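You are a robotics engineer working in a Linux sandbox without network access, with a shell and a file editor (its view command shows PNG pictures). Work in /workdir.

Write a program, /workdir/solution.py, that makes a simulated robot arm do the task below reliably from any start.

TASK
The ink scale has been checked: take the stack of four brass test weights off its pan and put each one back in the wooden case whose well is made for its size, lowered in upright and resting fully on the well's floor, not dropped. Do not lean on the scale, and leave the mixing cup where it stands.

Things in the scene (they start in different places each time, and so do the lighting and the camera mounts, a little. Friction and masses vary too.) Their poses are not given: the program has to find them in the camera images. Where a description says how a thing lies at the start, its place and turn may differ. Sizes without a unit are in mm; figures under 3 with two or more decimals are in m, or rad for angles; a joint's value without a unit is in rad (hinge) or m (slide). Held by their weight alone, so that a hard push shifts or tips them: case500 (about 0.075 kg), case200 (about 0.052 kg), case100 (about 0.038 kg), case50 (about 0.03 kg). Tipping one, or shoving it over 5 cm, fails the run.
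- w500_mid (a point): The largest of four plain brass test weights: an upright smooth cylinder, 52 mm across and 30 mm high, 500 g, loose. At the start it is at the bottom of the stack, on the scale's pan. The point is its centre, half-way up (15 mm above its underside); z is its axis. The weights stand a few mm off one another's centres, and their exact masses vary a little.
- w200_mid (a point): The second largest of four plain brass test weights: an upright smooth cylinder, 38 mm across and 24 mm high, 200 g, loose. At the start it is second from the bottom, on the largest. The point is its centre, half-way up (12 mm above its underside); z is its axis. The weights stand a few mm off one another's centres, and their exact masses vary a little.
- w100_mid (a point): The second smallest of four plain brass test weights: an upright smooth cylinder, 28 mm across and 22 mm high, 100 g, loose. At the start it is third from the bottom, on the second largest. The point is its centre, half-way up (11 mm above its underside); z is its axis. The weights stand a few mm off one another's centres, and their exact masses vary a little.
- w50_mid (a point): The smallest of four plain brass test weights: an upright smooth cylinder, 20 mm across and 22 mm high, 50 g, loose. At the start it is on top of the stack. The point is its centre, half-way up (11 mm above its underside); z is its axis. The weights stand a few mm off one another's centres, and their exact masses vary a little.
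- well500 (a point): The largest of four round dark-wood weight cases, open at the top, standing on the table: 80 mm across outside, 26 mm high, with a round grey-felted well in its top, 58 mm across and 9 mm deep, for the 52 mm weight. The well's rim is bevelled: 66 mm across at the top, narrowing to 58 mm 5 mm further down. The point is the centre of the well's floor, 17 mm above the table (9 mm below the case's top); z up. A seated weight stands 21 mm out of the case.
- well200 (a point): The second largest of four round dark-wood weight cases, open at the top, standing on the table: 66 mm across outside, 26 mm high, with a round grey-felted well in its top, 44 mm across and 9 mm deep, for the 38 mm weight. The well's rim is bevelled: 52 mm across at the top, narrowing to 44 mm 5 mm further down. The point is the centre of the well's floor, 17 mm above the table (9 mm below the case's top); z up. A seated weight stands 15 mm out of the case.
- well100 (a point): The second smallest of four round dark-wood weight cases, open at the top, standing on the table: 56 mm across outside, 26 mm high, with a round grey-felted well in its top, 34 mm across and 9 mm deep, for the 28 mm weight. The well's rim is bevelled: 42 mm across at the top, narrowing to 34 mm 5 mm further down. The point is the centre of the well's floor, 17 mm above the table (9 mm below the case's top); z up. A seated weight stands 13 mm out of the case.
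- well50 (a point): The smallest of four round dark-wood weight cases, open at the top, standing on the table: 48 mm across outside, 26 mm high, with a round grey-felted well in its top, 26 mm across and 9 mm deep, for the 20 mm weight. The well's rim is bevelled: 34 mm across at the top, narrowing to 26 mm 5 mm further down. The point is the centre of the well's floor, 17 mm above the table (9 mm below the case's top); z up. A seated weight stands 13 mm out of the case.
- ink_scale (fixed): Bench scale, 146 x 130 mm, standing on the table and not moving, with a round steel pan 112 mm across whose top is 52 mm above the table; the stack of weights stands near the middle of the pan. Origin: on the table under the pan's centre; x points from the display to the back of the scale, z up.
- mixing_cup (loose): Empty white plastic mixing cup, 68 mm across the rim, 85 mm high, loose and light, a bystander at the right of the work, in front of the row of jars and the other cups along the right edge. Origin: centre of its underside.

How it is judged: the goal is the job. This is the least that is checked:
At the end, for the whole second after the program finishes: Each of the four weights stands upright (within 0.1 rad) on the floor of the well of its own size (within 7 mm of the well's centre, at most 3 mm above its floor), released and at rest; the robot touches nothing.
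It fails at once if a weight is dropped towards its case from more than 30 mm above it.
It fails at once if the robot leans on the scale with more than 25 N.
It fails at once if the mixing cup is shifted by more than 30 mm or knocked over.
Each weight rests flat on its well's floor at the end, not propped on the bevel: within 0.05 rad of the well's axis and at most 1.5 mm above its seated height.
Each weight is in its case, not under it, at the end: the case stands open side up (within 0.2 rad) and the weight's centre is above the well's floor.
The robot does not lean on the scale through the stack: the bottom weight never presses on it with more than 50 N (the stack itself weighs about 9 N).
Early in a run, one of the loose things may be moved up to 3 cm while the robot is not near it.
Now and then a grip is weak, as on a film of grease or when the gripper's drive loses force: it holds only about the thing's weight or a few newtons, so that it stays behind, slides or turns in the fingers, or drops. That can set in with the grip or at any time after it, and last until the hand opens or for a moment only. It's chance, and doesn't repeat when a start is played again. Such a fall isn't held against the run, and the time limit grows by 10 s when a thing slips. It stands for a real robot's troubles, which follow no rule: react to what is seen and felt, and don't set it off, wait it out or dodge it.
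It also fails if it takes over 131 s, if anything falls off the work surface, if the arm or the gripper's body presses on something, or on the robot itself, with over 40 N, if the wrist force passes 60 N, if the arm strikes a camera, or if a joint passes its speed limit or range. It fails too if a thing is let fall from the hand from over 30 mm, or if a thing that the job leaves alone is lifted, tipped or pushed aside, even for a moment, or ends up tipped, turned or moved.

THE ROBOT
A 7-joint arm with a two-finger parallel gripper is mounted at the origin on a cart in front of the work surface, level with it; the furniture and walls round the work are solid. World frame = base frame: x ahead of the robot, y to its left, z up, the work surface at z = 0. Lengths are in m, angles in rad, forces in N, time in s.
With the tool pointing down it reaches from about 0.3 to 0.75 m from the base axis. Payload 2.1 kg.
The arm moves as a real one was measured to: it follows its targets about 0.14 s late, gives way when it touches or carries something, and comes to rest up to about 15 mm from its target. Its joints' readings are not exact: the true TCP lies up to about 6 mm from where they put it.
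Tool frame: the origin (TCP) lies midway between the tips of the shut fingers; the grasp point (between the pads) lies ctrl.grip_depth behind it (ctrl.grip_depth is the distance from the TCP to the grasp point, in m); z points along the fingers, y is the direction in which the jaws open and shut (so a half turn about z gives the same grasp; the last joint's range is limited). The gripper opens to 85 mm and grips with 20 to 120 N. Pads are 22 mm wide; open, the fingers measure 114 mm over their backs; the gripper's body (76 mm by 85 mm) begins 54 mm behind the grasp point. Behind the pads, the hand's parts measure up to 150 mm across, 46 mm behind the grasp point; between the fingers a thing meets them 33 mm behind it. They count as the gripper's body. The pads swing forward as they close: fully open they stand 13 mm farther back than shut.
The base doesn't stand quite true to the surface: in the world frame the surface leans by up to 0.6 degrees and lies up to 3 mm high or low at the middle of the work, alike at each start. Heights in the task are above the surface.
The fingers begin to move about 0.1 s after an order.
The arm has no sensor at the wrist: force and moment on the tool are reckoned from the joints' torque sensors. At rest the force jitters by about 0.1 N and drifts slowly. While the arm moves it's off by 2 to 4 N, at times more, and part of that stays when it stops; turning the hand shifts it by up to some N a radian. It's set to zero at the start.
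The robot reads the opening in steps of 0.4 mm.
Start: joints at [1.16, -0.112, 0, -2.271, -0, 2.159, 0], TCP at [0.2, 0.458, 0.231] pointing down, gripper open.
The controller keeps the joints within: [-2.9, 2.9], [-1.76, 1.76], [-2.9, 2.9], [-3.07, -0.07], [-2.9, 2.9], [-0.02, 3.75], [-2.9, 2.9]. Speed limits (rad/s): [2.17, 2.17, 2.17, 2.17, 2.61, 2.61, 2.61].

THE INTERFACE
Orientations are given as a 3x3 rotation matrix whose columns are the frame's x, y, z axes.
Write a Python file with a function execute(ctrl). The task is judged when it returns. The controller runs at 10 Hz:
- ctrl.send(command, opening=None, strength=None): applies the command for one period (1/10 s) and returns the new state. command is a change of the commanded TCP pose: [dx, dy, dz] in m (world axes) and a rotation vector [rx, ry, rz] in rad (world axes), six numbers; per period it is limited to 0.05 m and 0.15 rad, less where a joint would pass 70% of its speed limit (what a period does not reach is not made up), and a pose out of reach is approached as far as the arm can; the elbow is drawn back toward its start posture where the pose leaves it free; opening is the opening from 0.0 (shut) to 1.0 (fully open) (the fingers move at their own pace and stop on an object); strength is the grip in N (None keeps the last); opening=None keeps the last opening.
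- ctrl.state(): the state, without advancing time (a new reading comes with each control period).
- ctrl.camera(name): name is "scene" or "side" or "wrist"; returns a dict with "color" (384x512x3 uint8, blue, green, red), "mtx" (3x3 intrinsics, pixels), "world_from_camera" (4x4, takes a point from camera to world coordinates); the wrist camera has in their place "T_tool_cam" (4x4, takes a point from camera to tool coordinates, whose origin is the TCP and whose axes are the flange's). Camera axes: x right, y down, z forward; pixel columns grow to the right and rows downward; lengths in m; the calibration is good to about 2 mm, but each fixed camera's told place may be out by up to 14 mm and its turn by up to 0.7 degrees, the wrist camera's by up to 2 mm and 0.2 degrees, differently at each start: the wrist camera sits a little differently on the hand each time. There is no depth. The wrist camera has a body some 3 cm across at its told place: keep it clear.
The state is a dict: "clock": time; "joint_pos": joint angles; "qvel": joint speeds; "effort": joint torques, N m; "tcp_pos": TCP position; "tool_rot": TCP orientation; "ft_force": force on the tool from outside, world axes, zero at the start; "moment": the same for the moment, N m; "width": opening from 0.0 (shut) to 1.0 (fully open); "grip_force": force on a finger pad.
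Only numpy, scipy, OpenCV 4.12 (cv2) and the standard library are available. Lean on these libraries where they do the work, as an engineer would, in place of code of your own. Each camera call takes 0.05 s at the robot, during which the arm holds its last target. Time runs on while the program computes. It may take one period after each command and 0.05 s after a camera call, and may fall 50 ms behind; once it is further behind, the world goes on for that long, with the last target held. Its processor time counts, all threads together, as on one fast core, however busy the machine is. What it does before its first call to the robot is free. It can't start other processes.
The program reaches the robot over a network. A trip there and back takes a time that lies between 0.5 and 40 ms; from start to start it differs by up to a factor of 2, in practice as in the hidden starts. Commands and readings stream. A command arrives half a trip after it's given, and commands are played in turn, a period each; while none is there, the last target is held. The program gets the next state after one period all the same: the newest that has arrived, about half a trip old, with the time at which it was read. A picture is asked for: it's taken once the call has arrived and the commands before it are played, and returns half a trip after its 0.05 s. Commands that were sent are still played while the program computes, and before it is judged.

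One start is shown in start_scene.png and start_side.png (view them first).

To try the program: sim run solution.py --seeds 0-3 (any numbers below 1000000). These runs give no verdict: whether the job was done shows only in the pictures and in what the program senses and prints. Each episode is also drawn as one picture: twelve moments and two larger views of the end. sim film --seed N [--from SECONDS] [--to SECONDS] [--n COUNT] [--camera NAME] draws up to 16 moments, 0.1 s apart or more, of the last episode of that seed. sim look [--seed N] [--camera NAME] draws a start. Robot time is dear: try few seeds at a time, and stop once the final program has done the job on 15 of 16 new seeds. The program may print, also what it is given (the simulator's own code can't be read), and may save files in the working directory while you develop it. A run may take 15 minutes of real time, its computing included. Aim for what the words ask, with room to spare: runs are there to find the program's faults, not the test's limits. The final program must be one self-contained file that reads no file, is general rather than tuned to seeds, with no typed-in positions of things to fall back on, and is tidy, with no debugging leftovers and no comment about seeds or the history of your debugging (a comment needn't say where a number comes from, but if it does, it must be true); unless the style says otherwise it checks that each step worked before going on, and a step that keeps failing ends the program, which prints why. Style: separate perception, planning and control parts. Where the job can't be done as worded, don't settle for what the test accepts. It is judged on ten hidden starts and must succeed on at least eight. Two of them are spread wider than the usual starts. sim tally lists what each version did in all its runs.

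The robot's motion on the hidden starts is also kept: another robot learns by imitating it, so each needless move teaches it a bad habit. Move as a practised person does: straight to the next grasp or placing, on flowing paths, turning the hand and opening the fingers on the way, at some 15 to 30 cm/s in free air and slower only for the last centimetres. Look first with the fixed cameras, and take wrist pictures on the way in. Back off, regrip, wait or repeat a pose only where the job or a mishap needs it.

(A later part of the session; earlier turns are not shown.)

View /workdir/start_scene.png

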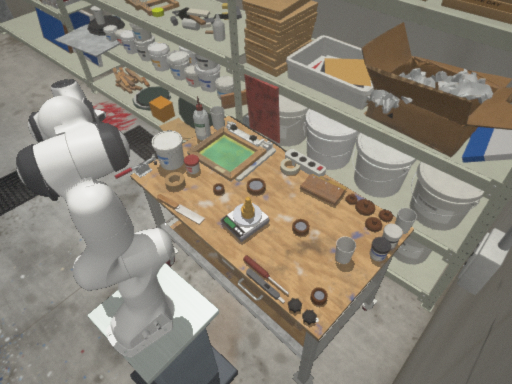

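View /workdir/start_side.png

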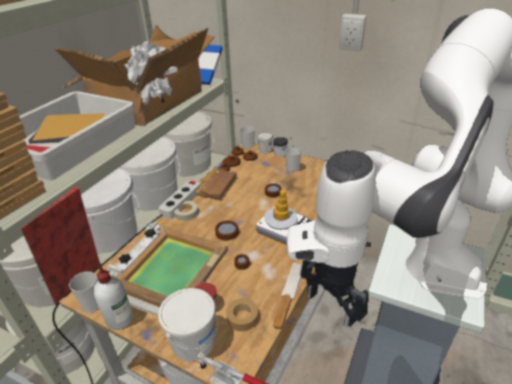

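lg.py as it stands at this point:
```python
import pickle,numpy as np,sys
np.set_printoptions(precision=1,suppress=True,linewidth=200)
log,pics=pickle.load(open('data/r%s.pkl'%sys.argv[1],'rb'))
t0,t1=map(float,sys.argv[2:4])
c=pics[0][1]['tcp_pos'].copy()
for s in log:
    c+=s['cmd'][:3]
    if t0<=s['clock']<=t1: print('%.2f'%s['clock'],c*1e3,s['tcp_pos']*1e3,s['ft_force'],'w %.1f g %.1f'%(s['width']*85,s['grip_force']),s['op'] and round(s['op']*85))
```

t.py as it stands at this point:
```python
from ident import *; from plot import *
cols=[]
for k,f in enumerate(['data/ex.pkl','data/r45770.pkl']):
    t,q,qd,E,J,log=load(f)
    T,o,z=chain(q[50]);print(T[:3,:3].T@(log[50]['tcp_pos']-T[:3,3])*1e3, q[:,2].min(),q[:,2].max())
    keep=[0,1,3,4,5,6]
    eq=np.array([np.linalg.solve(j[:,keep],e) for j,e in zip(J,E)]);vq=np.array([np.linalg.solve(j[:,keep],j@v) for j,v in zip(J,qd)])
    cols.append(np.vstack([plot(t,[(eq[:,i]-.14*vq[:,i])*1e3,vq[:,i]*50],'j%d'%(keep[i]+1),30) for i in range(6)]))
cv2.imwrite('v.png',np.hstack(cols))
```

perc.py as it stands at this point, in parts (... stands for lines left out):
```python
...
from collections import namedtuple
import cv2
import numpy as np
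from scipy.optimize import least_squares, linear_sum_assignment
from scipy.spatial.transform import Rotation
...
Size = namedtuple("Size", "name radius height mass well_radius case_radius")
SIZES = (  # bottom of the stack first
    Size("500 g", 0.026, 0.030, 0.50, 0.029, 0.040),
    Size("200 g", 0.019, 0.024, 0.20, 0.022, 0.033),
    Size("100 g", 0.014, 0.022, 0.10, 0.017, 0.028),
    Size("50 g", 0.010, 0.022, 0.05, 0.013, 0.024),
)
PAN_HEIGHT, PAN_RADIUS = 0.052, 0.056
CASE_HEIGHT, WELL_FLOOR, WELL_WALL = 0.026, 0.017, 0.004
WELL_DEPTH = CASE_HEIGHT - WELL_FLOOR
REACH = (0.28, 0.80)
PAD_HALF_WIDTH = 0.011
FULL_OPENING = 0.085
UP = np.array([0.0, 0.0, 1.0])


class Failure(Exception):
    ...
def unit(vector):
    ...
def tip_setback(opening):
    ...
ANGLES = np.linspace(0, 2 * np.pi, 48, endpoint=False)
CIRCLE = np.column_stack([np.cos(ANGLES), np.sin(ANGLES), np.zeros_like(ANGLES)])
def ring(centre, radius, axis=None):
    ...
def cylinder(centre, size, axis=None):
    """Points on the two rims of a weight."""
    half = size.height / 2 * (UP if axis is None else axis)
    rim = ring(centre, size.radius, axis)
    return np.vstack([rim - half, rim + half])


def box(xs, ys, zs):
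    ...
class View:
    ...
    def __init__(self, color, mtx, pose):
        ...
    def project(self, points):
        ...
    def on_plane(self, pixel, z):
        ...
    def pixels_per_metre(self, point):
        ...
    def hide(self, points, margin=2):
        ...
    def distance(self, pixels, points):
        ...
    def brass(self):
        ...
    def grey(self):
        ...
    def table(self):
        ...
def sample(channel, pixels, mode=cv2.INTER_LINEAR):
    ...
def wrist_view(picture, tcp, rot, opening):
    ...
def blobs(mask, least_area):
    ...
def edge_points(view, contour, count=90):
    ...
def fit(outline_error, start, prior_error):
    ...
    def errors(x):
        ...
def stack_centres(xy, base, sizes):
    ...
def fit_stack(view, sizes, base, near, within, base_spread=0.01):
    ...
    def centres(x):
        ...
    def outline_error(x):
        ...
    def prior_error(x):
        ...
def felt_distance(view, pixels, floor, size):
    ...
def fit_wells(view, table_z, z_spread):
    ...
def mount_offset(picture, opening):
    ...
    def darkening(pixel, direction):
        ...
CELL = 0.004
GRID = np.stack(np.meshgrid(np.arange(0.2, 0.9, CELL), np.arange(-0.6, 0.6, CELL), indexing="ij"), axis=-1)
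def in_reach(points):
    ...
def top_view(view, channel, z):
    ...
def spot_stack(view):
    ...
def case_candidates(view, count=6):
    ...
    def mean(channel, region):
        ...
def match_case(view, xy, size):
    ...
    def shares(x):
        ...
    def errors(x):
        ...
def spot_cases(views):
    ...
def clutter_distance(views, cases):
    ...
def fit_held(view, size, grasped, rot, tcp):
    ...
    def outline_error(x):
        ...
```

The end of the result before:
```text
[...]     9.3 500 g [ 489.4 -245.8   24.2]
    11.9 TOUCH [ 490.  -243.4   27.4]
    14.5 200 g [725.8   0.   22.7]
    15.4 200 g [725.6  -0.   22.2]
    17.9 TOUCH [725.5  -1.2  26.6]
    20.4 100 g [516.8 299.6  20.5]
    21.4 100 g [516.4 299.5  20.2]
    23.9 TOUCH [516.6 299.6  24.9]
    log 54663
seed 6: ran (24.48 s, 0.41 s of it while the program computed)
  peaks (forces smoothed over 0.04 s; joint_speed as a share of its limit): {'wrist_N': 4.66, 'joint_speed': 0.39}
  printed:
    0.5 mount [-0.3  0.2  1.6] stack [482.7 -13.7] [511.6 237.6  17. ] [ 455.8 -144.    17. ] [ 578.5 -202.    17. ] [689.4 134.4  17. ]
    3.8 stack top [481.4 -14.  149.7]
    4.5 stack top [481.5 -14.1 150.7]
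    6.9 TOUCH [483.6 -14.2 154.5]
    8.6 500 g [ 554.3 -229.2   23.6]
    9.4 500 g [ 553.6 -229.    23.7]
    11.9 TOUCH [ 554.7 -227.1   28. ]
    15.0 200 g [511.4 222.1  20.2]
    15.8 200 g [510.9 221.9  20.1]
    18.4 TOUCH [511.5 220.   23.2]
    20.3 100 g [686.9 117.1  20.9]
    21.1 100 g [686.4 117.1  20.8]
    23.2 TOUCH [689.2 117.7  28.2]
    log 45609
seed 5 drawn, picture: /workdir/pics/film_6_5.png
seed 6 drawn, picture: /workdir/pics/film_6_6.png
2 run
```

```bash
cd /workdir; cat > t.py <<'E'
import pickle,numpy as np,cv2
import perc; from perc import *
np.set_printoptions(precision=1,suppress=True,linewidth=200)
tiles=[]
def go(v,tag):
    rec={};fd=perc.felt_distance
    def spy(view,px,fl,size): rec[size]=px; return fd(view,px,fl,size)
    perc.felt_distance=spy; w=fit_wells(v,0.003,.05); perc.felt_distance=fd
    for k,p in w.items():
        px=rec[k]
        def res(x): return np.maximum(v.distance(px,ring(x[:3]/1e3,k.well_radius)),v.distance(px,ring(x[:3]/1e3+x[3]/1e3*UP,k.well_radius)))
        r=least_squares(res,np.r_[p*1e3,4],loss='soft_l1',f_scale=.3)
        c=v.project(p);ang=np.degrees(np.arctan2(np.linalg.norm((p-v.eye)[:2]),v.eye[2]-p[2]))
        print(tag,k.name,p*1e3,'free wall',r.x,'px',c,'ang %.0f rng %.0f n %d'%(ang,1e3*(v.eye[2]-p[2]),len(px)),r.fun.std().round(2))
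        S=int(k.case_radius*v.pixels_per_metre(p)*1.2);Z=200/S
        M=np.array([[Z,0,200-Z*c[0]],[0,Z,200-Z*c[1]]]);im=cv2.warpAffine(v.image,M,(400,400),flags=cv2.INTER_CUBIC)
        im=(255*np.clip(im/200,0,1)**.6).astype('u1')
        for R,z,col in ((k.well_radius,0,(0,255,0)),(k.case_radius,.009,(255,0,0)),(k.case_radius,-.017,(255,255,0))):
            for q in v.project(ring(p+z*UP,R)): cv2.circle(im,tuple(np.round(M@np.r_[q,1]).astype(int).tolist()),1,col,-1)
        tiles.append(cv2.putText(im,tag+' '+k.name,(5,15),0,.5,(0,0,255)))
for key in ('54663','45609'):
    log,pics=pickle.load(open('data/r%s.pkl'%key,'rb'));off=mount_offset(pics[2][3],.0852)
    for n,a,b,p in pics[3:]:
        T=p['T_tool_cam'].copy();T[:3,3]+=off
        go(wrist_view(dict(p,T_tool_cam=T),a['tcp_pos'],a['tool_rot'],a['width']*.085),'%.1f'%a['clock'])
tiles=tiles[-8:]
log,pics=pickle.load(open('data/ex.pkl','rb'))
for t,i,a,b,p in pics:
    if t[-1]=='m':continue
    T=p['T_tool_cam'].copy();T[:3,3]+=[-.0009,-.0017,.0005]
    go(wrist_view(dict(p,T_tool_cam=T),a['tcp_pos'],a['tool_rot'],a['width']*.085),t)
while len(tiles)%4: tiles.append(tiles[0]*0)
cv2.imwrite('v.png',np.vstack([np.hstack(tiles[i:i+4]) for i in range(0,len(tiles),4)]))
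E
python3 t.py
```

View /workdir/v.png

```text
3.4 100 g [516.  296.5  24.5] free wall [518.6 301.7  17.7   2.7] px [497.9 272.3] ang 38 rng 349 n 69 0.12
8.5 500 g [ 489.6 -245.8   24.5] free wall [ 490.1 -246.1   23.5    1.8] px [217.  213.9] ang 18 rng 237 n 91 0.22
9.3 500 g [ 489.3 -245.8   24.4] free wall [ 489.9 -246.1   23.3    1.2] px [217.4 233.9] ang 20 rng 191 n 110 0.2
14.4 200 g [725.7   0.   22.9] free wall [726.4  -0.3  21.5   2.9] px [200.1 252.4] ang 24 rng 240 n 97 0.2
15.4 200 g [725.3  -0.   22.2] free wall [726.1  -0.3  20.7   1.6] px [217.8 225.8] ang 20 rng 192 n 126 0.21
20.4 100 g [516.8 299.7  20.7] free wall [517.  299.4  19.7   3. ] px [250.1 206.1] ang 17 rng 239 n 157 0.16
21.3 100 g [516.4 299.6  20.4] free wall [516.6 299.2  19.5   3. ] px [220.5 227.4] ang 20 rng 191 n 96 0.14
3.7 200 g [510.7 219.1  22.2] free wall [511.9 222.   18.4   2.8] px [486.2 253.2] ang 36 rng 348 n 108 0.14
3.7 500 g [ 573.6 -216.1   24.3] free wall [ 576.3 -219.2   21.2    1.2] px [ -9.4 227.5] ang 38 rng 346 n 66 0.13
3.7 50 g [ 451.7 -159.3   24.1] free wall [ 452.3 -161.1   20.5    3. ] px [ 65.7 100.7] ang 25 rng 346 n 92 0.14
4.5 200 g [509.9 218.6  22.4] free wall [512.  222.8  17.9   2.3] px [522.3 277.7] ang 40 rng 297 n 48 0.12
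4.5 50 g [ 451.4 -159.4   24.1] free wall [ 451.6 -160.4   22.4    3.5] px [ 34.7 101.5] ang 28 rng 295 n 106 0.14
8.6 500 g [ 554.2 -229.2   23.7] free wall [ 554.6 -229.6   22.6   -0.1] px [174.2 168.1] ang 16 rng 234 n 96 0.2
9.3 500 g [ 553.6 -229.    24.1] free wall [ 554.2 -229.1   23.2    1.4] px [218.1 230.1] ang 20 rng 193 n 109 0.23
9.3 50 g [ 448.8 -162.7   19.7] free wall [ 449.  -163.    20.6    4.7] px [356.8  -8.7] ang 17 rng 198 n 67 0.19
15.0 200 g [511.4 222.1  20.3] free wall [511.8 222.   19.4   2.6] px [200.2 204.6] ang 17 rng 239 n 103 0.2
15.7 200 g [510.9 221.9  20.2] free wall [511.5 221.9  19.    2.1] px [218.2 232.5] ang 20 rng 191 n 123 0.22
20.3 100 g [686.9 117.1  21. ] free wall [687.3 117.1  19.9   2.9] px [203.8 191.7] ang 17 rng 238 n 160 0.16
21.0 100 g [686.4 117.1  21.2] free wall [687.  117.3  19.9   2.6] px [220.5 230.6] ang 20 rng 190 n 97 0.17
stack26 500 g [471.2 278.   18.4] free wall [471.4 278.4  17.8   3.7] px [436.3 204.1] ang 28 rng 379 n 169 0.15
stack18 500 g [461.5 259.1  18.7] free wall [461.6 259.4  18.2   3.7] px [460.1 217.9] ang 30 rng 303 n 106 0.16
c50_19 50 g [ 531.8 -311.7   24. ] free wall [ 533.4 -312.9   18.8   -0.6] px [223. 190.] ang 15 rng 304 n 96 0.2
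c50_19 100 g [ 508.8 -141.8   18. ] free wall [ 508.7 -142.1   18.5    4.2] px [438.6  90.7] ang 22 rng 310 n 136 0.15
c50_07 50 g [ 530.4 -310.6   24.6] free wall [ 531.4 -311.3   22.4    2.6] px [201.3 249.4] ang 23 rng 186 n 145 0.19
c100_10 200 g [636.5  16.1   3.7] free wall [635.2  15.1   4.4   5.1] px [452.2 395. ] ang 46 rng 233 n 55 0.18
c100_10 100 g [ 509.1 -140.7   21.7] free wall [ 509.6 -140.9   20.7    2.7] px [206.8 227.6] ang 20 rng 215 n 131 0.26
touch 100 g [ 508.4 -140.3   22.1] free wall [ 508.3 -140.8   21.2    2.7] px [103.5  25.1] ang 19 rng 125 n 73 0.3
c200_10 200 g [624.4   6.   21.4] free wall [625.1   5.8  20.3   2.5] px [208.1 230.4] ang 21 rng 213 n 110 0.23
```

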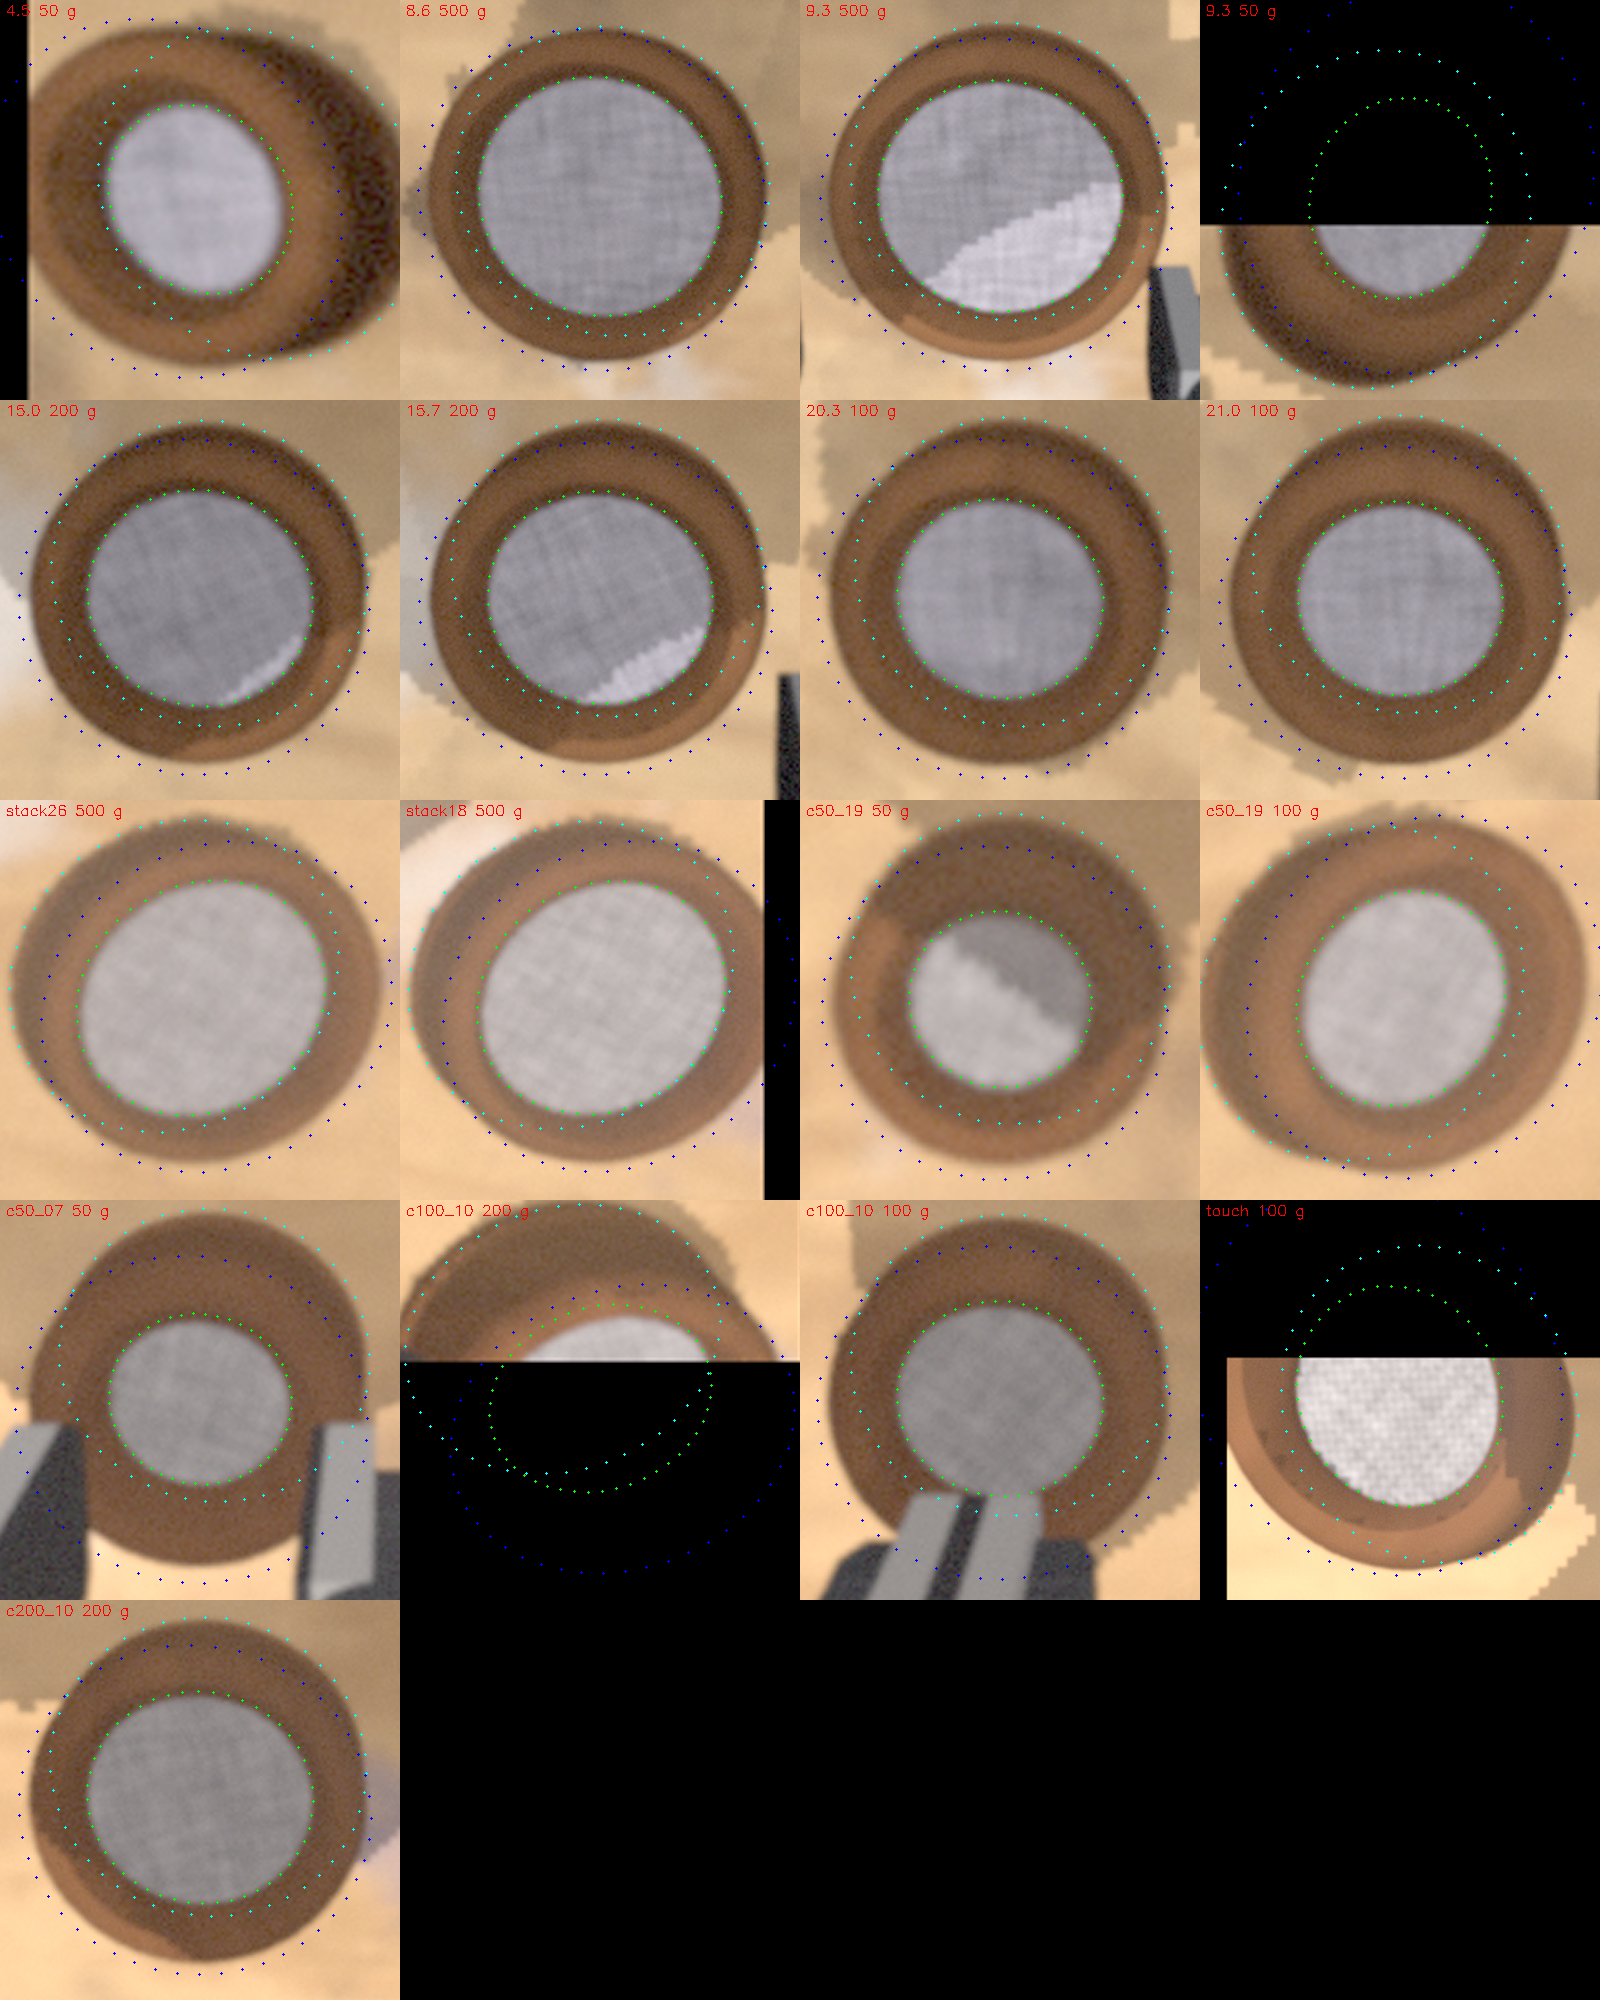

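```bash
cd /workdir; python3 lg.py 54663 5.2 7; echo;python3 lg.py 54663 10.7 12.3; echo; python3 lg.py 45609 22.2 23.5
```

```text
5.24 [477.8  49.7 155.6] [473.6  47.  156.4] [ 3.8 -0.3  2.2] w 0.0 g 0.0 0.0
5.34 [477.8  49.7 154.1] [473.9  46.9 156.5] [ 4.1 -0.4  1.4] w 0.0 g 0.0 0.0
5.44 [477.8  49.7 152.6] [474.2  47.  156.1] [ 4.1 -0.8  0.7] w 0.0 g 0.0 0.0
5.54 [477.8  49.7 151.1] [474.5  47.1 155.2] [ 4.3 -1.9  0.6] w 0.0 g 0.0 0.0
5.64 [477.8  49.7 149.6] [475.2  47.2 154.2] [ 4.3 -2.1  2.8] w 0.0 g 0.7 0.0
5.74 [477.8  49.7 148.1] [475.6  47.2 154.2] [ 3.5 -2.3  3. ] w 0.0 g 1.2 0.0
5.84 [477.8  49.7 146.6] [475.8  47.3 154.2] [ 2.8 -2.6  4.3] w 0.0 g 1.8 0.0
5.94 [477.1  49.8 146.3] [476.1  47.3 154.1] [ 2.9 -1.8  4.4] w 0.0 g 1.9 0.0
6.04 [476.4  49.7 150.9] [476.1  47.3 154.2] [ 3.1 -1.5  4. ] w 0.0 g 1.7 0.0
6.14 [475.9  49.8 158.4] [476.1  47.3 154.2] [ 3.1 -1.7  3.4] w 0.0 g 1.4 0.0
6.24 [475.6  49.8 168. ] [476.4  47.4 154.4] [ 3.7 -1.3  0. ] w 0.0 g 0.0 0.0
6.34 [475.   49.8 176.4] [476.9  47.4 156.2] [ 3.5 -0.5 -0.5] w 0.0 g 0.0 0.0
6.44 [474.1  49.7 182.1] [477.7  47.6 161.2] [ 3.8  0.3 -1.2] w 0.0 g 0.0 0.0
6.54 [472.7  49.6 186.2] [478.3  47.7 167.9] [ 3.8 -1.8 -0.8] w 0.0 g 0.0 0.0
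6.64 [471.2  46.8 187.9] [477.9  47.7 174. ] [ 4.6 -1.8 -0.9] w 0.0 g 0.0 0.0
6.74 [470.8  39.2 184.9] [477.   46.1 178.3] [ 3.6 -0.8 -0.1] w 0.0 g 0.0 0.0
6.84 [471.3  27.3 181.8] [477.2  41.4 179.8] [ 3.6  0.5 -1. ] w 0.0 g 0.0 0.0
6.94 [471.8  10.9 180.6] [477.2  32.4 179.2] [ 4.1  2.  -0.5] w 0.0 g 0.0 0.0

10.74 [ 487.7 -244.3   35.2] [ 493.7 -246.8   30.7] [ 4.6 -2.3 -0.1] w 0.0 g 0.0 0.0
10.84 [ 487.7 -244.3   33.7] [ 493.  -246.3   30.2] [ 3.9 -1.6  0.9] w 0.0 g 0.0 0.0
10.94 [ 487.7 -244.3   32.2] [ 492.3 -245.6   29.5] [ 4.9 -2.5  0.9] w 0.0 g 0.0 0.0
11.04 [ 487.7 -244.3   30.7] [ 491.7 -245.    29. ] [ 5.3 -2.6  0.6] w 0.0 g 0.0 0.0
11.14 [ 487.7 -244.3   29.2] [ 491.1 -244.5   28.4] [ 5.2 -2.5  0.1] w 0.0 g 0.0 0.0
11.24 [ 487.7 -244.3   27.7] [ 490.5 -243.9   27.9] [ 6.  -3.1  0.4] w 0.0 g 0.0 0.0
11.34 [ 487.7 -244.3   26.2] [ 490.  -243.4   27.4] [ 6.  -2.6 -0.3] w 0.0 g 0.0 0.0
11.44 [ 487.4 -245.8   25.8] [ 489.4 -243.    26.9] [ 5.9 -2.   0.1] w 0.0 g 0.0 0.0
11.54 [ 487.7 -247.    30.8] [ 489.1 -243.2   26.8] [ 5.7 -2.   0.3] w 0.0 g 0.0 0.0
11.64 [ 488.  -247.6   38.5] [ 488.8 -243.8   26.8] [ 4.8 -1.6  0.8] w 0.0 g 0.0 0.0
11.74 [ 488.3 -247.8   48.2] [ 489.1 -244.6   28. ] [ 3.7 -2.4 -0.7] w 0.0 g 0.0 0.0
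11.84 [ 488.1 -247.5   55.9] [ 491.  -246.1   32.8] [ 4.1 -2.  -1.4] w 0.0 g 0.0 0.0
11.94 [ 486.6 -246.6   60.6] [ 492.2 -246.7   40.1] [ 5.  -1.3 -1.7] w 0.0 g 0.0 0.0
12.04 [ 485.  -245.9   65.7] [ 492.2 -246.6   47.9] [ 4.7 -2.1 -2.3] w 0.0 g 0.0 0.0
12.14 [ 484.1 -245.7   72.8] [ 491.7 -246.5   55. ] [ 4.4 -2.2 -1.1] w 0.0 g 0.0 0.0
12.24 [ 483.8 -245.6   83. ] [ 491.1 -246.3   61.7] [ 4.6 -2.6 -1.2] w 0.0 g 0.0 0.0

22.28 [688.4 120.9  30.5] [689.5 117.7  28.8] [ 0.9 -2.1  0.7] w 0.0 g 0.0 0.0
22.38 [688.4 120.9  29. ] [689.5 117.7  28.8] [ 0.6 -2.   0.2] w 0.0 g 0.0 0.0
22.48 [688.4 120.9  27.5] [689.4 117.7  28.7] [ 0.4 -2.1  0. ] w 0.0 g 0.0 0.0
22.58 [688.4 120.9  26. ] [689.2 117.7  28.2] [ 0.3 -1.6 -0.3] w 0.0 g 0.0 0.0
22.68 [686.7 120.5  25.7] [688.7 117.6  27.2] [ 1.4 -1.1 -1.1] w 0.0 g 0.0 0.0
22.78 [686.2 120.4  31.3] [688.4 117.6  26.4] [ 1.5 -1.4 -0.6] w 0.0 g 0.0 0.0
22.88 [685.8 120.2  39.8] [688.4 117.7  26.5] [ 1.7 -1.3 -0.1] w 0.0 g 0.0 0.0
22.98 [685.3 120.1  49.8] [689.2 117.8  28.4] [ 0.9 -1.5 -0.1] w 0.0 g 0.0 0.0
23.08 [684.2 119.9  57.3] [690.1 117.9  34.2] [ 1.7 -2.7 -1.2] w 0.0 g 0.0 0.0
23.18 [682.8 119.6  61.3] [690.4 117.9  42.8] [ 1.7 -3.2  0. ] w 0.0 g 0.0 0.0
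```

```bash
cd /workdir; python3 - <<'E'
s=open('perc.py').read()
s=s.replace('''    """Points on the two rims of a weight."""
    half = size.height / 2 * (UP if axis is None else axis)
    rim = ring(centre, size.radius, axis)
    return np.vstack([rim - half, rim + half])''','''    """Points on the two chamfered rims of a weight."""
    rim = ring(np.zeros(3), 1.0, axis)
    axis = UP if axis is None else axis
    side, face = size.radius * rim, (size.radius - CHAMFER) * rim
    inner, outer = (size.height / 2 - CHAMFER) * axis, size.height / 2 * axis
    return centre + np.vstack([side - inner, side + inner, face - outer, face + outer])''')
s=s.replace("WELL_DEPTH =","CHAMFER = 0.001\nWELL_DEPTH =")
open('perc.py','w').write(s)
E
cat > t.py <<'E'
import pickle,numpy as np,cv2
import perc; from perc import *
np.set_printoptions(precision=1,suppress=True,linewidth=200)
def views(key):
    log,pics=pickle.load(open('data/r%s.pkl'%key,'rb'));off=mount_offset(pics[2][3],.0852);o=[]
    for n,a,b,p in pics[3:]:
        T=p['T_tool_cam'].copy();T[:3,3]+=off
        o.append((wrist_view(dict(p,T_tool_cam=T),a['tcp_pos'],a['tool_rot'],a['width']*.085),a))
    return o
A,B,C=views('54663'),views('45609'),views('45770')
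for c in (0,.0005,.001,.0015,.002):
    perc.CHAMFER=c
    f=lambda v,n,xy:round(fit_stack(v[0],SIZES[:n],.052,np.array(xy),.07)[0,2]*1e3-15+98,1)
    print(c,[f(v,4,[.475,.047]) for v in A[:2]],[f(v,4,[.481,-.014]) for v in B[:2]],[f(C[i+j],4-i//6,[.466,.066]) for i in (0,6,12,18) for j in (1,2)])
    print('    ',[ (lambda r:r and (r[0]*1e3,round(r[1],2)))(fit_held(C[i][0],SIZES[3-i//6],np.array(g)/1e3,C[i][1]['tool_rot'],C[i][1]['tcp_pos'])) for i,g in ((4,[0,0,-3]),(10,[0,0,-1.5]),(16,[-1,0,-2]),(22,[-1,0,-8]))])
E
python3 t.py; python3 lg.py 45770 20.3 22.2;  python3 lg.py 45609 5.8 6.6
```

```text
0 [np.float64(150.2), np.float64(151.4)] [np.float64(149.8), np.float64(150.8)] [np.float64(148.4), np.float64(149.9), np.float64(150.2), np.float64(150.4), np.float64(150.6), np.float64(150.9), np.float64(150.5), np.float64(150.6)]
     [(array([ 0.1,  0.7, -0.7]), np.float64(0.03)), (array([1.1, 0.9, 2.1]), np.float64(0.0)), (array([-0. ,  0.6,  3.9]), np.float64(0.02)), (array([-1.5,  0.6, -6.8]), np.float64(-0.01))]
0.0005 [np.float64(150.8), np.float64(152.0)] [np.float64(150.6), np.float64(151.5)] [np.float64(149.2), np.float64(150.5), np.float64(150.8), np.float64(151.0), np.float64(151.2), np.float64(151.5), np.float64(151.0), np.float64(151.5)]
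     [(array([-0.1,  0.6, -1.4]), np.float64(0.01)), (array([0.6, 0.7, 0.9]), np.float64(-0.02)), (array([-0.3,  0.5,  3. ]), np.float64(0.0)), (array([-1.8,  0.5, -7.7]), np.float64(-0.01))]
0.001 [np.float64(151.5), np.float64(152.5)] [np.float64(151.4), np.float64(152.3)] [np.float64(149.9), np.float64(151.1), np.float64(151.4), np.float64(151.7), np.float64(151.8), np.float64(152.1), np.float64(151.6), np.float64(152.3)]
     [(array([-0.5,  0.5, -2.3]), np.float64(-0.01)), (array([-0.1,  0.5, -0.6]), np.float64(-0.02)), (array([-0.7,  0.3,  2. ]), np.float64(-0.0)), (array([-2.1,  0.4, -8.6]), np.float64(-0.01))]
0.0015 [np.float64(152.1), np.float64(153.1)] [np.float64(152.2), np.float64(153.0)] [np.float64(150.6), np.float64(151.8), np.float64(152.1), np.float64(152.3), np.float64(152.4), np.float64(152.7), np.float64(152.2), np.float64(153.2)]
     [(array([-1. ,  0.2, -3.5]), np.float64(-0.03)), (array([-0.8,  0.2, -2.2]), np.float64(-0.02)), (array([-1.2,  0.2,  0.8]), np.float64(-0.01)), (array([-2.4,  0.2, -9.5]), np.float64(-0.02))]
0.002 [np.float64(152.7), np.float64(153.7)] [np.float64(153.0), np.float64(153.7)] [np.float64(151.3), np.float64(152.4), np.float64(152.7), np.float64(152.9), np.float64(153.0), np.float64(153.3), np.float64(152.8), np.float64(154.0)]
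     [(array([-1.6, -0. , -5. ]), np.float64(-0.05)), (array([-1.6, -0. , -3.9]), np.float64(-0.02)), (array([-1.7, -0. , -0.4]), np.float64(-0.01)), (array([ -2.7,   0.1, -10.4]), np.float64(-0.01))]
20.34 [474.   64.4  93.9] [466.2  64.8  94.2] [-8.   1.6 -1. ] w 62.0 g 0.0 62
20.44 [474.3  64.3  93.7] [467.   64.6  94.6] [-7.4  1.2 -0.9] w 62.0 g 0.0 0.0
20.54 [474.3  64.2  93.3] [467.5  64.5  94.7] [-7.2  0.8 -0.2] w 49.0 g 0.0 0.0
20.64 [474.2  64.2  92.9] [468.1  64.5  94.9] [-6.8  0.6  0.1] w 35.7 g 50.2 0.0
20.74 [473.9  64.2  92.5] [468.6  64.6  94.8] [-9.5  0.4  5.3] w 35.7 g 50.8 0.0
20.84 [473.4  64.1  98.7] [468.8  64.6  94.9] [-8.8  0.   1. ] w 35.7 g 50.4 0.0
20.94 [472.9  64.  106.1] [469.   64.7  95. ] [-8.6  0.4 -1.6] w 35.7 g 50.1 0.0
21.04 [473.1  63.7 115.7] [469.5  64.7  95.8] [-8.9  0.2 -2.3] w 35.7 g 50.1 0.0
21.14 [478.5  61.3 123.6] [471.2  64.6  99. ] [-8.  1. -5.] w 35.7 g 50.1 0.0
21.24 [489.4  56.8 126.7] [475.7  63.4 105.2] [-8.9  2.7 -3. ] w 35.7 g 50.1 0.0
21.34 [505.4  50.4 128.1] [483.5  60.5 113. ] [-8.9  1.7 -3.1] w 35.7 g 50.1 0.0
21.44 [525.2  42.8 130.1] [494.   55.7 121.7] [-9.   1.8 -3. ] w 35.7 g 50.1 0.0
21.54 [547.   34.4 130.7] [508.3  49.5 129.3] [-8.7  2.2 -2.2] w 35.7 g 50.1 0.0
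21.64 [569.1  26.  129. ] [526.5  42.3 133.7] [-9.1  2.2 -1. ] w 35.7 g 50.1 0.0
21.80 [589.6  18.1 126. ] [556.   30.5 131.9] [-8.9  1.7 -1.1] w 35.7 g 50.1 0.0
21.90 [607.   11.3 121.7] [572.3  24.2 127.1] [-9.5  1.  -1.3] w 35.7 g 50.1 0.0
22.00 [619.9   6.3 112.4] [589.   17.8 121.6] [-7.5  1.6 -0.8] w 35.7 g 50.1 0.0
22.10 [627.2   3.5 100. ] [604.3  11.9 114. ] [-8.3  2.   0.1] w 36.9 g 16.5 0.0
5.87 [484.6 -12.3 148.6] [482.8 -14.3 154.6] [ 1.2 -3.7  2.9] w -0.0 g 1.1 0.0
5.97 [484.6 -12.3 147.1] [483.1 -14.3 154.6] [ 0.9 -3.2  3.3] w -0.0 g 1.6 0.0
6.07 [484.6 -12.3 145.6] [483.6 -14.2 154.5] [ 0.9 -2.7  4.4] w -0.0 g 2.1 0.0
6.17 [483.3 -12.2 144.9] [483.9 -14.2 154.5] [ 1.3 -2.9  5.2] w -0.0 g 2.2 0.0
6.27 [482.3 -12.2 149.2] [483.9 -14.2 154.5] [ 1.2 -2.7  5.1] w -0.0 g 2.1 0.0
6.37 [481.6 -12.1 156.4] [483.9 -14.2 154.6] [ 1.3 -2.6  4.3] w -0.0 g 1.9 0.0
6.47 [481.  -12.1 165.8] [484.  -14.2 154.7] [ 1.6 -3.   1.3] w -0.0 g 0.4 0.0
6.57 [480.4 -12.  174.2] [483.7 -14.2 155.4] [ 1.9 -2.7 -0.8] w 0.0 g 0.0 0.0
```

```bash
cd /workdir; python3 lg.py 45770 0 40 | awk '{print $1,$(NF-3),$(NF-1)}' | awk '$3>0' | paste -sd'|' | fold -w 200; cat > t.py <<'E'
import pickle,numpy as np,cv2
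from perc import *
log,pics=pickle.load(open('data/r45770.pkl','rb'));off=mount_offset(pics[2][3],.0852);o=[]
for i,g in ((3,[-.5,.5,-2.3]),(9,[0,.5,-.6]),(15,[-.7,.3,2]),(16,[-.7,.3,2]),(17,[-.7,.3,2]),(21,[-2.1,.4,-8.6])):
    n,a,b,p=pics[3+i];T=p['T_tool_cam'].copy();T[:3,3]+=off
    v=wrist_view(dict(p,T_tool_cam=T),np.zeros(3),np.eye(3),a['width']*.085)
    im=(255*(p['color']/255)**.6).astype('u1');im[v.hidden>0,0]+=40;im=cv2.resize(im[180:380,100:300],None,fx=3,fy=3,interpolation=cv2.INTER_CUBIC)
    for q in v.project(cylinder(np.array(g)/1e3,SIZES[3-i//6])[::2]): cv2.circle(im,(int((q[0]-99.5)*3),int((q[1]-179.5)*3)),1,(0,255,0),-1)
    o.append(im)
cv2.imwrite('v.png',np.vstack([np.hstack(o[:3]),np.hstack(o[3:])]))
E
python3 t.py
```

View /workdir/v.png

```text
5.42 17.9 48.7|5.53 17.9 48.8|5.62 17.9 48.8|5.72 17.9 48.8|5.83 17.9 48.8|5.92 17.9 48.8|6.03 17.9 48.8|6.12 17.9 48.8|6.22 18.3 36.4|6.33 18.6 28.1|6.42 18.6 27.9|6.53 18.6 27.9|6.62 18.6 27.9|6.72 
18.6 27.9|6.83 18.6 27.9|6.92 18.6 27.9|7.03 18.6 27.9|7.12 18.6 27.9|7.28 18.6 27.9|7.38 18.6 27.9|7.47 18.6 27.9|7.58 18.6 27.9|7.73 18.6 27.9|7.83 18.6 27.9|7.98 18.6 27.9|8.08 18.6 27.9|8.18 18.6 
27.9|8.28 18.6 27.9|8.38 18.6 27.9|8.48 18.6 27.9|8.58 18.6 27.9|8.68 18.6 27.9|8.78 18.6 27.9|8.88 18.6 27.8|8.98 18.6 27.6|9.08 18.6 28.3|9.18 18.6 28.1|9.28 31.9 4.0|9.38 36.1 5.7|9.48 36.1 5.1|9.5
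8 36.1 3.7|9.68 36.1 0.6|13.73 25.9 49.2|13.83 25.9 49.1|13.93 25.9 49.3|14.03 26.6 20.6|14.13 27.0 19.2|14.23 27.0 19.1|14.33 27.0 19.1|14.43 27.0 19.1|14.53 27.0 19.1|14.63 27.0 19.1|14.73 27.0 19.1
|14.83 27.0 19.1|14.98 27.0 19.2|15.08 27.0 19.2|15.18 27.0 19.2|15.28 27.0 19.2|15.49 27.0 19.1|15.59 27.0 19.1|15.69 27.0 19.1|15.79 27.0 19.1|15.89 27.0 19.1|15.99 27.0 19.1|16.09 27.0 19.1|16.19 2
7.0 19.1|16.29 27.0 19.1|16.39 27.0 19.1|16.49 27.0 19.1|16.59 27.0 19.1|16.69 27.0 20.9|16.79 27.0 18.3|16.89 27.0 18.4|16.99 40.3 0.2|17.09 44.1 2.2|17.19 44.1 1.9|17.29 44.1 1.9|20.64 35.7 50.2|20.
74 35.7 50.8|20.84 35.7 50.4|20.94 35.7 50.1|21.04 35.7 50.1|21.14 35.7 50.1|21.24 35.7 50.1|21.34 35.7 50.1|21.44 35.7 50.1|21.54 35.7 50.1|21.64 35.7 50.1|21.80 35.7 50.1|21.90 35.7 50.1|22.00 35.7 
50.1|22.10 36.9 16.5|22.25 35.4 51.8|22.40 35.4 51.8|22.50 35.4 51.8|22.60 35.4 51.8|22.70 35.4 51.8|22.80 35.4 51.8|22.90 35.4 51.8|23.00 35.4 51.8|23.10 35.4 51.8|23.20 35.4 53.1|23.30 35.4 52.4|23.
40 35.4 52.3|23.50 35.4 52.4|23.60 35.4 52.5|24.00 54.0 0.1|27.26 50.2 54.4|27.36 50.2 54.7|27.46 50.2 54.6|27.56 50.2 54.1|27.66 50.2 54.1|27.76 50.2 54.1|27.86 50.2 54.1|27.96 50.2 54.1|28.06 50.2 5
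4.1|28.16 50.2 54.1|28.26 50.2 54.1|28.36 50.2 54.1|28.46 50.2 54.1|28.56 50.2 54.1|28.66 50.2 54.1|28.81 50.2 54.1|28.91 50.2 54.1|29.06 50.2 54.1|29.16 50.2 54.1|29.26 50.2 54.1|29.41 50.2 54.1|29.5
1 50.2 54.1|29.61 50.2 54.1|29.71 50.2 54.1|29.81 50.2 54.1|29.91 50.2 54.1|30.01 50.2 54.1|30.11 50.2 54.1|30.21 50.2 54.1|30.31 50.2 54.1|30.41 50.2 54.1|30.51 50.2 55.9|30.61 50.2 55.3|30.71 50.2 5
5.3|30.81 50.2 55.4
```

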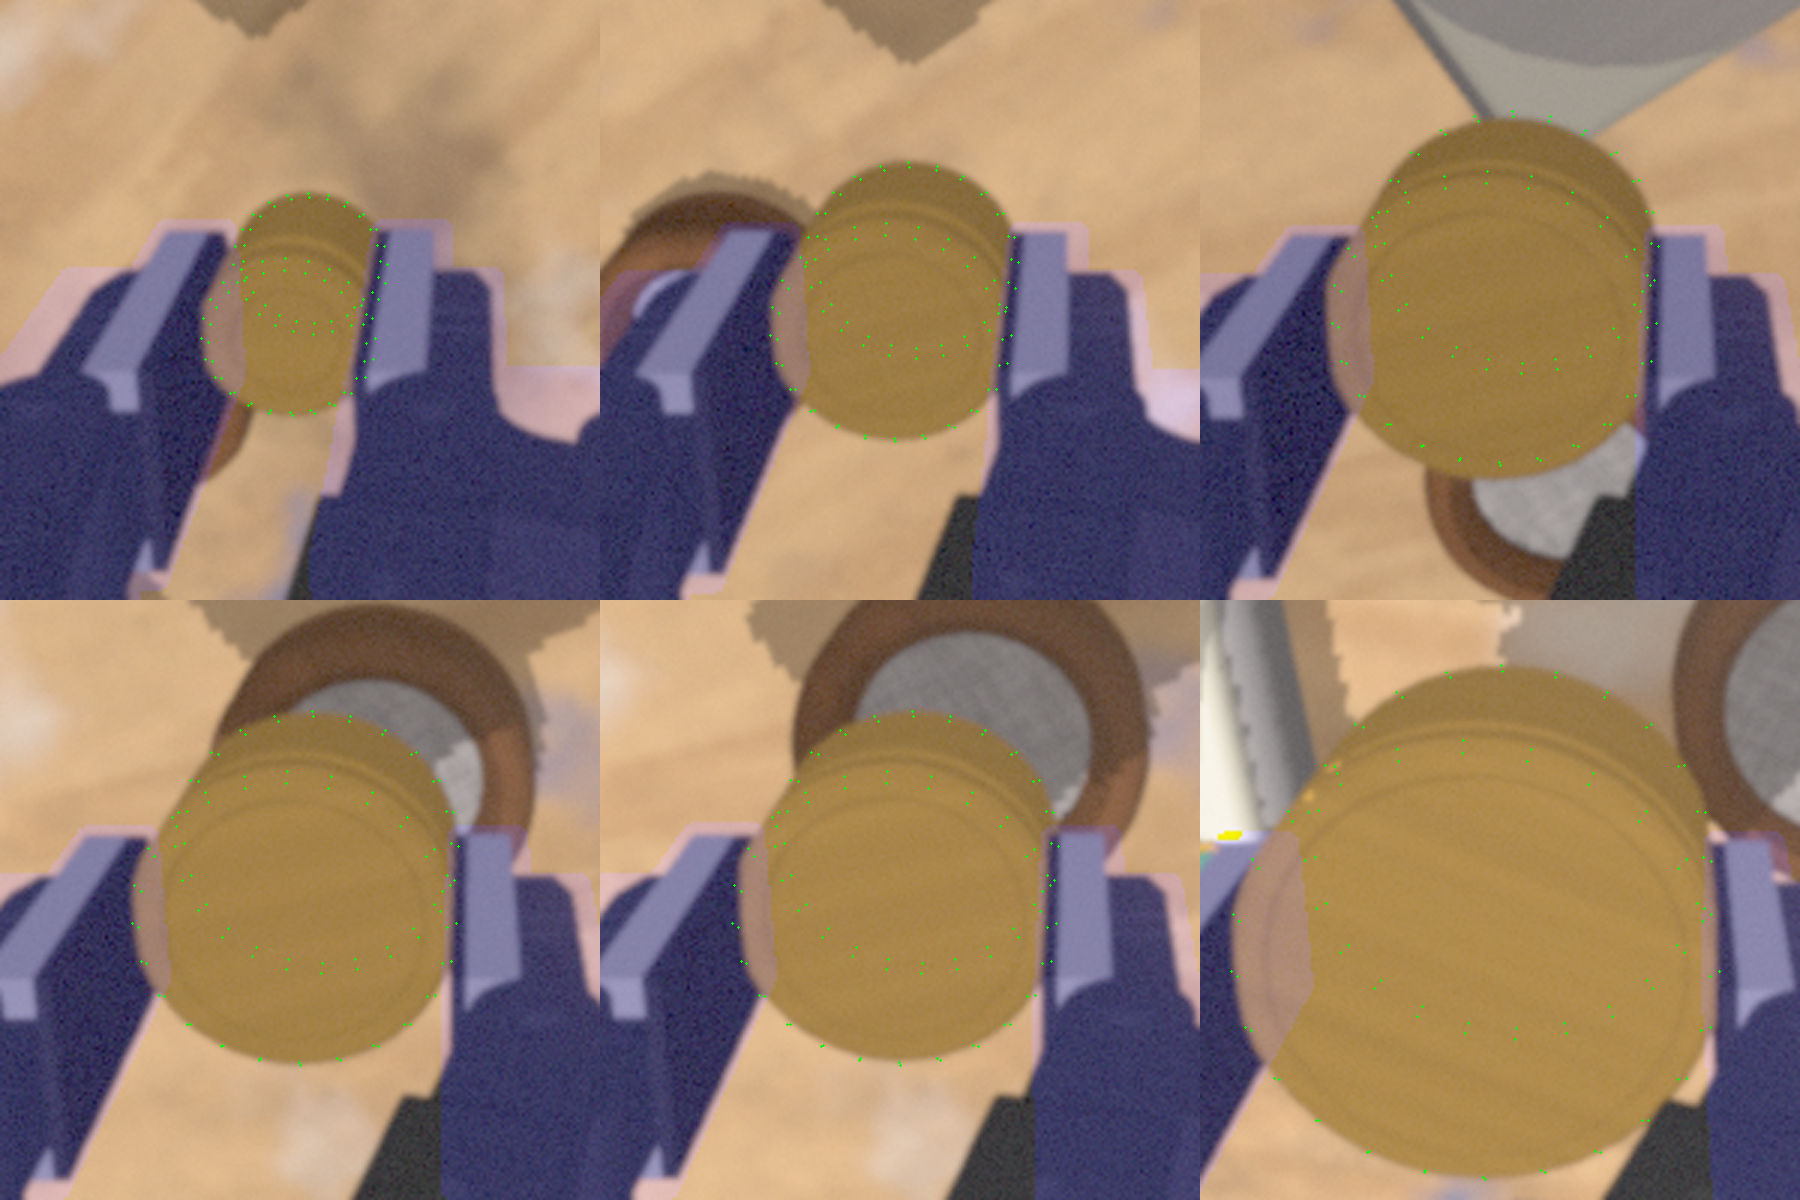

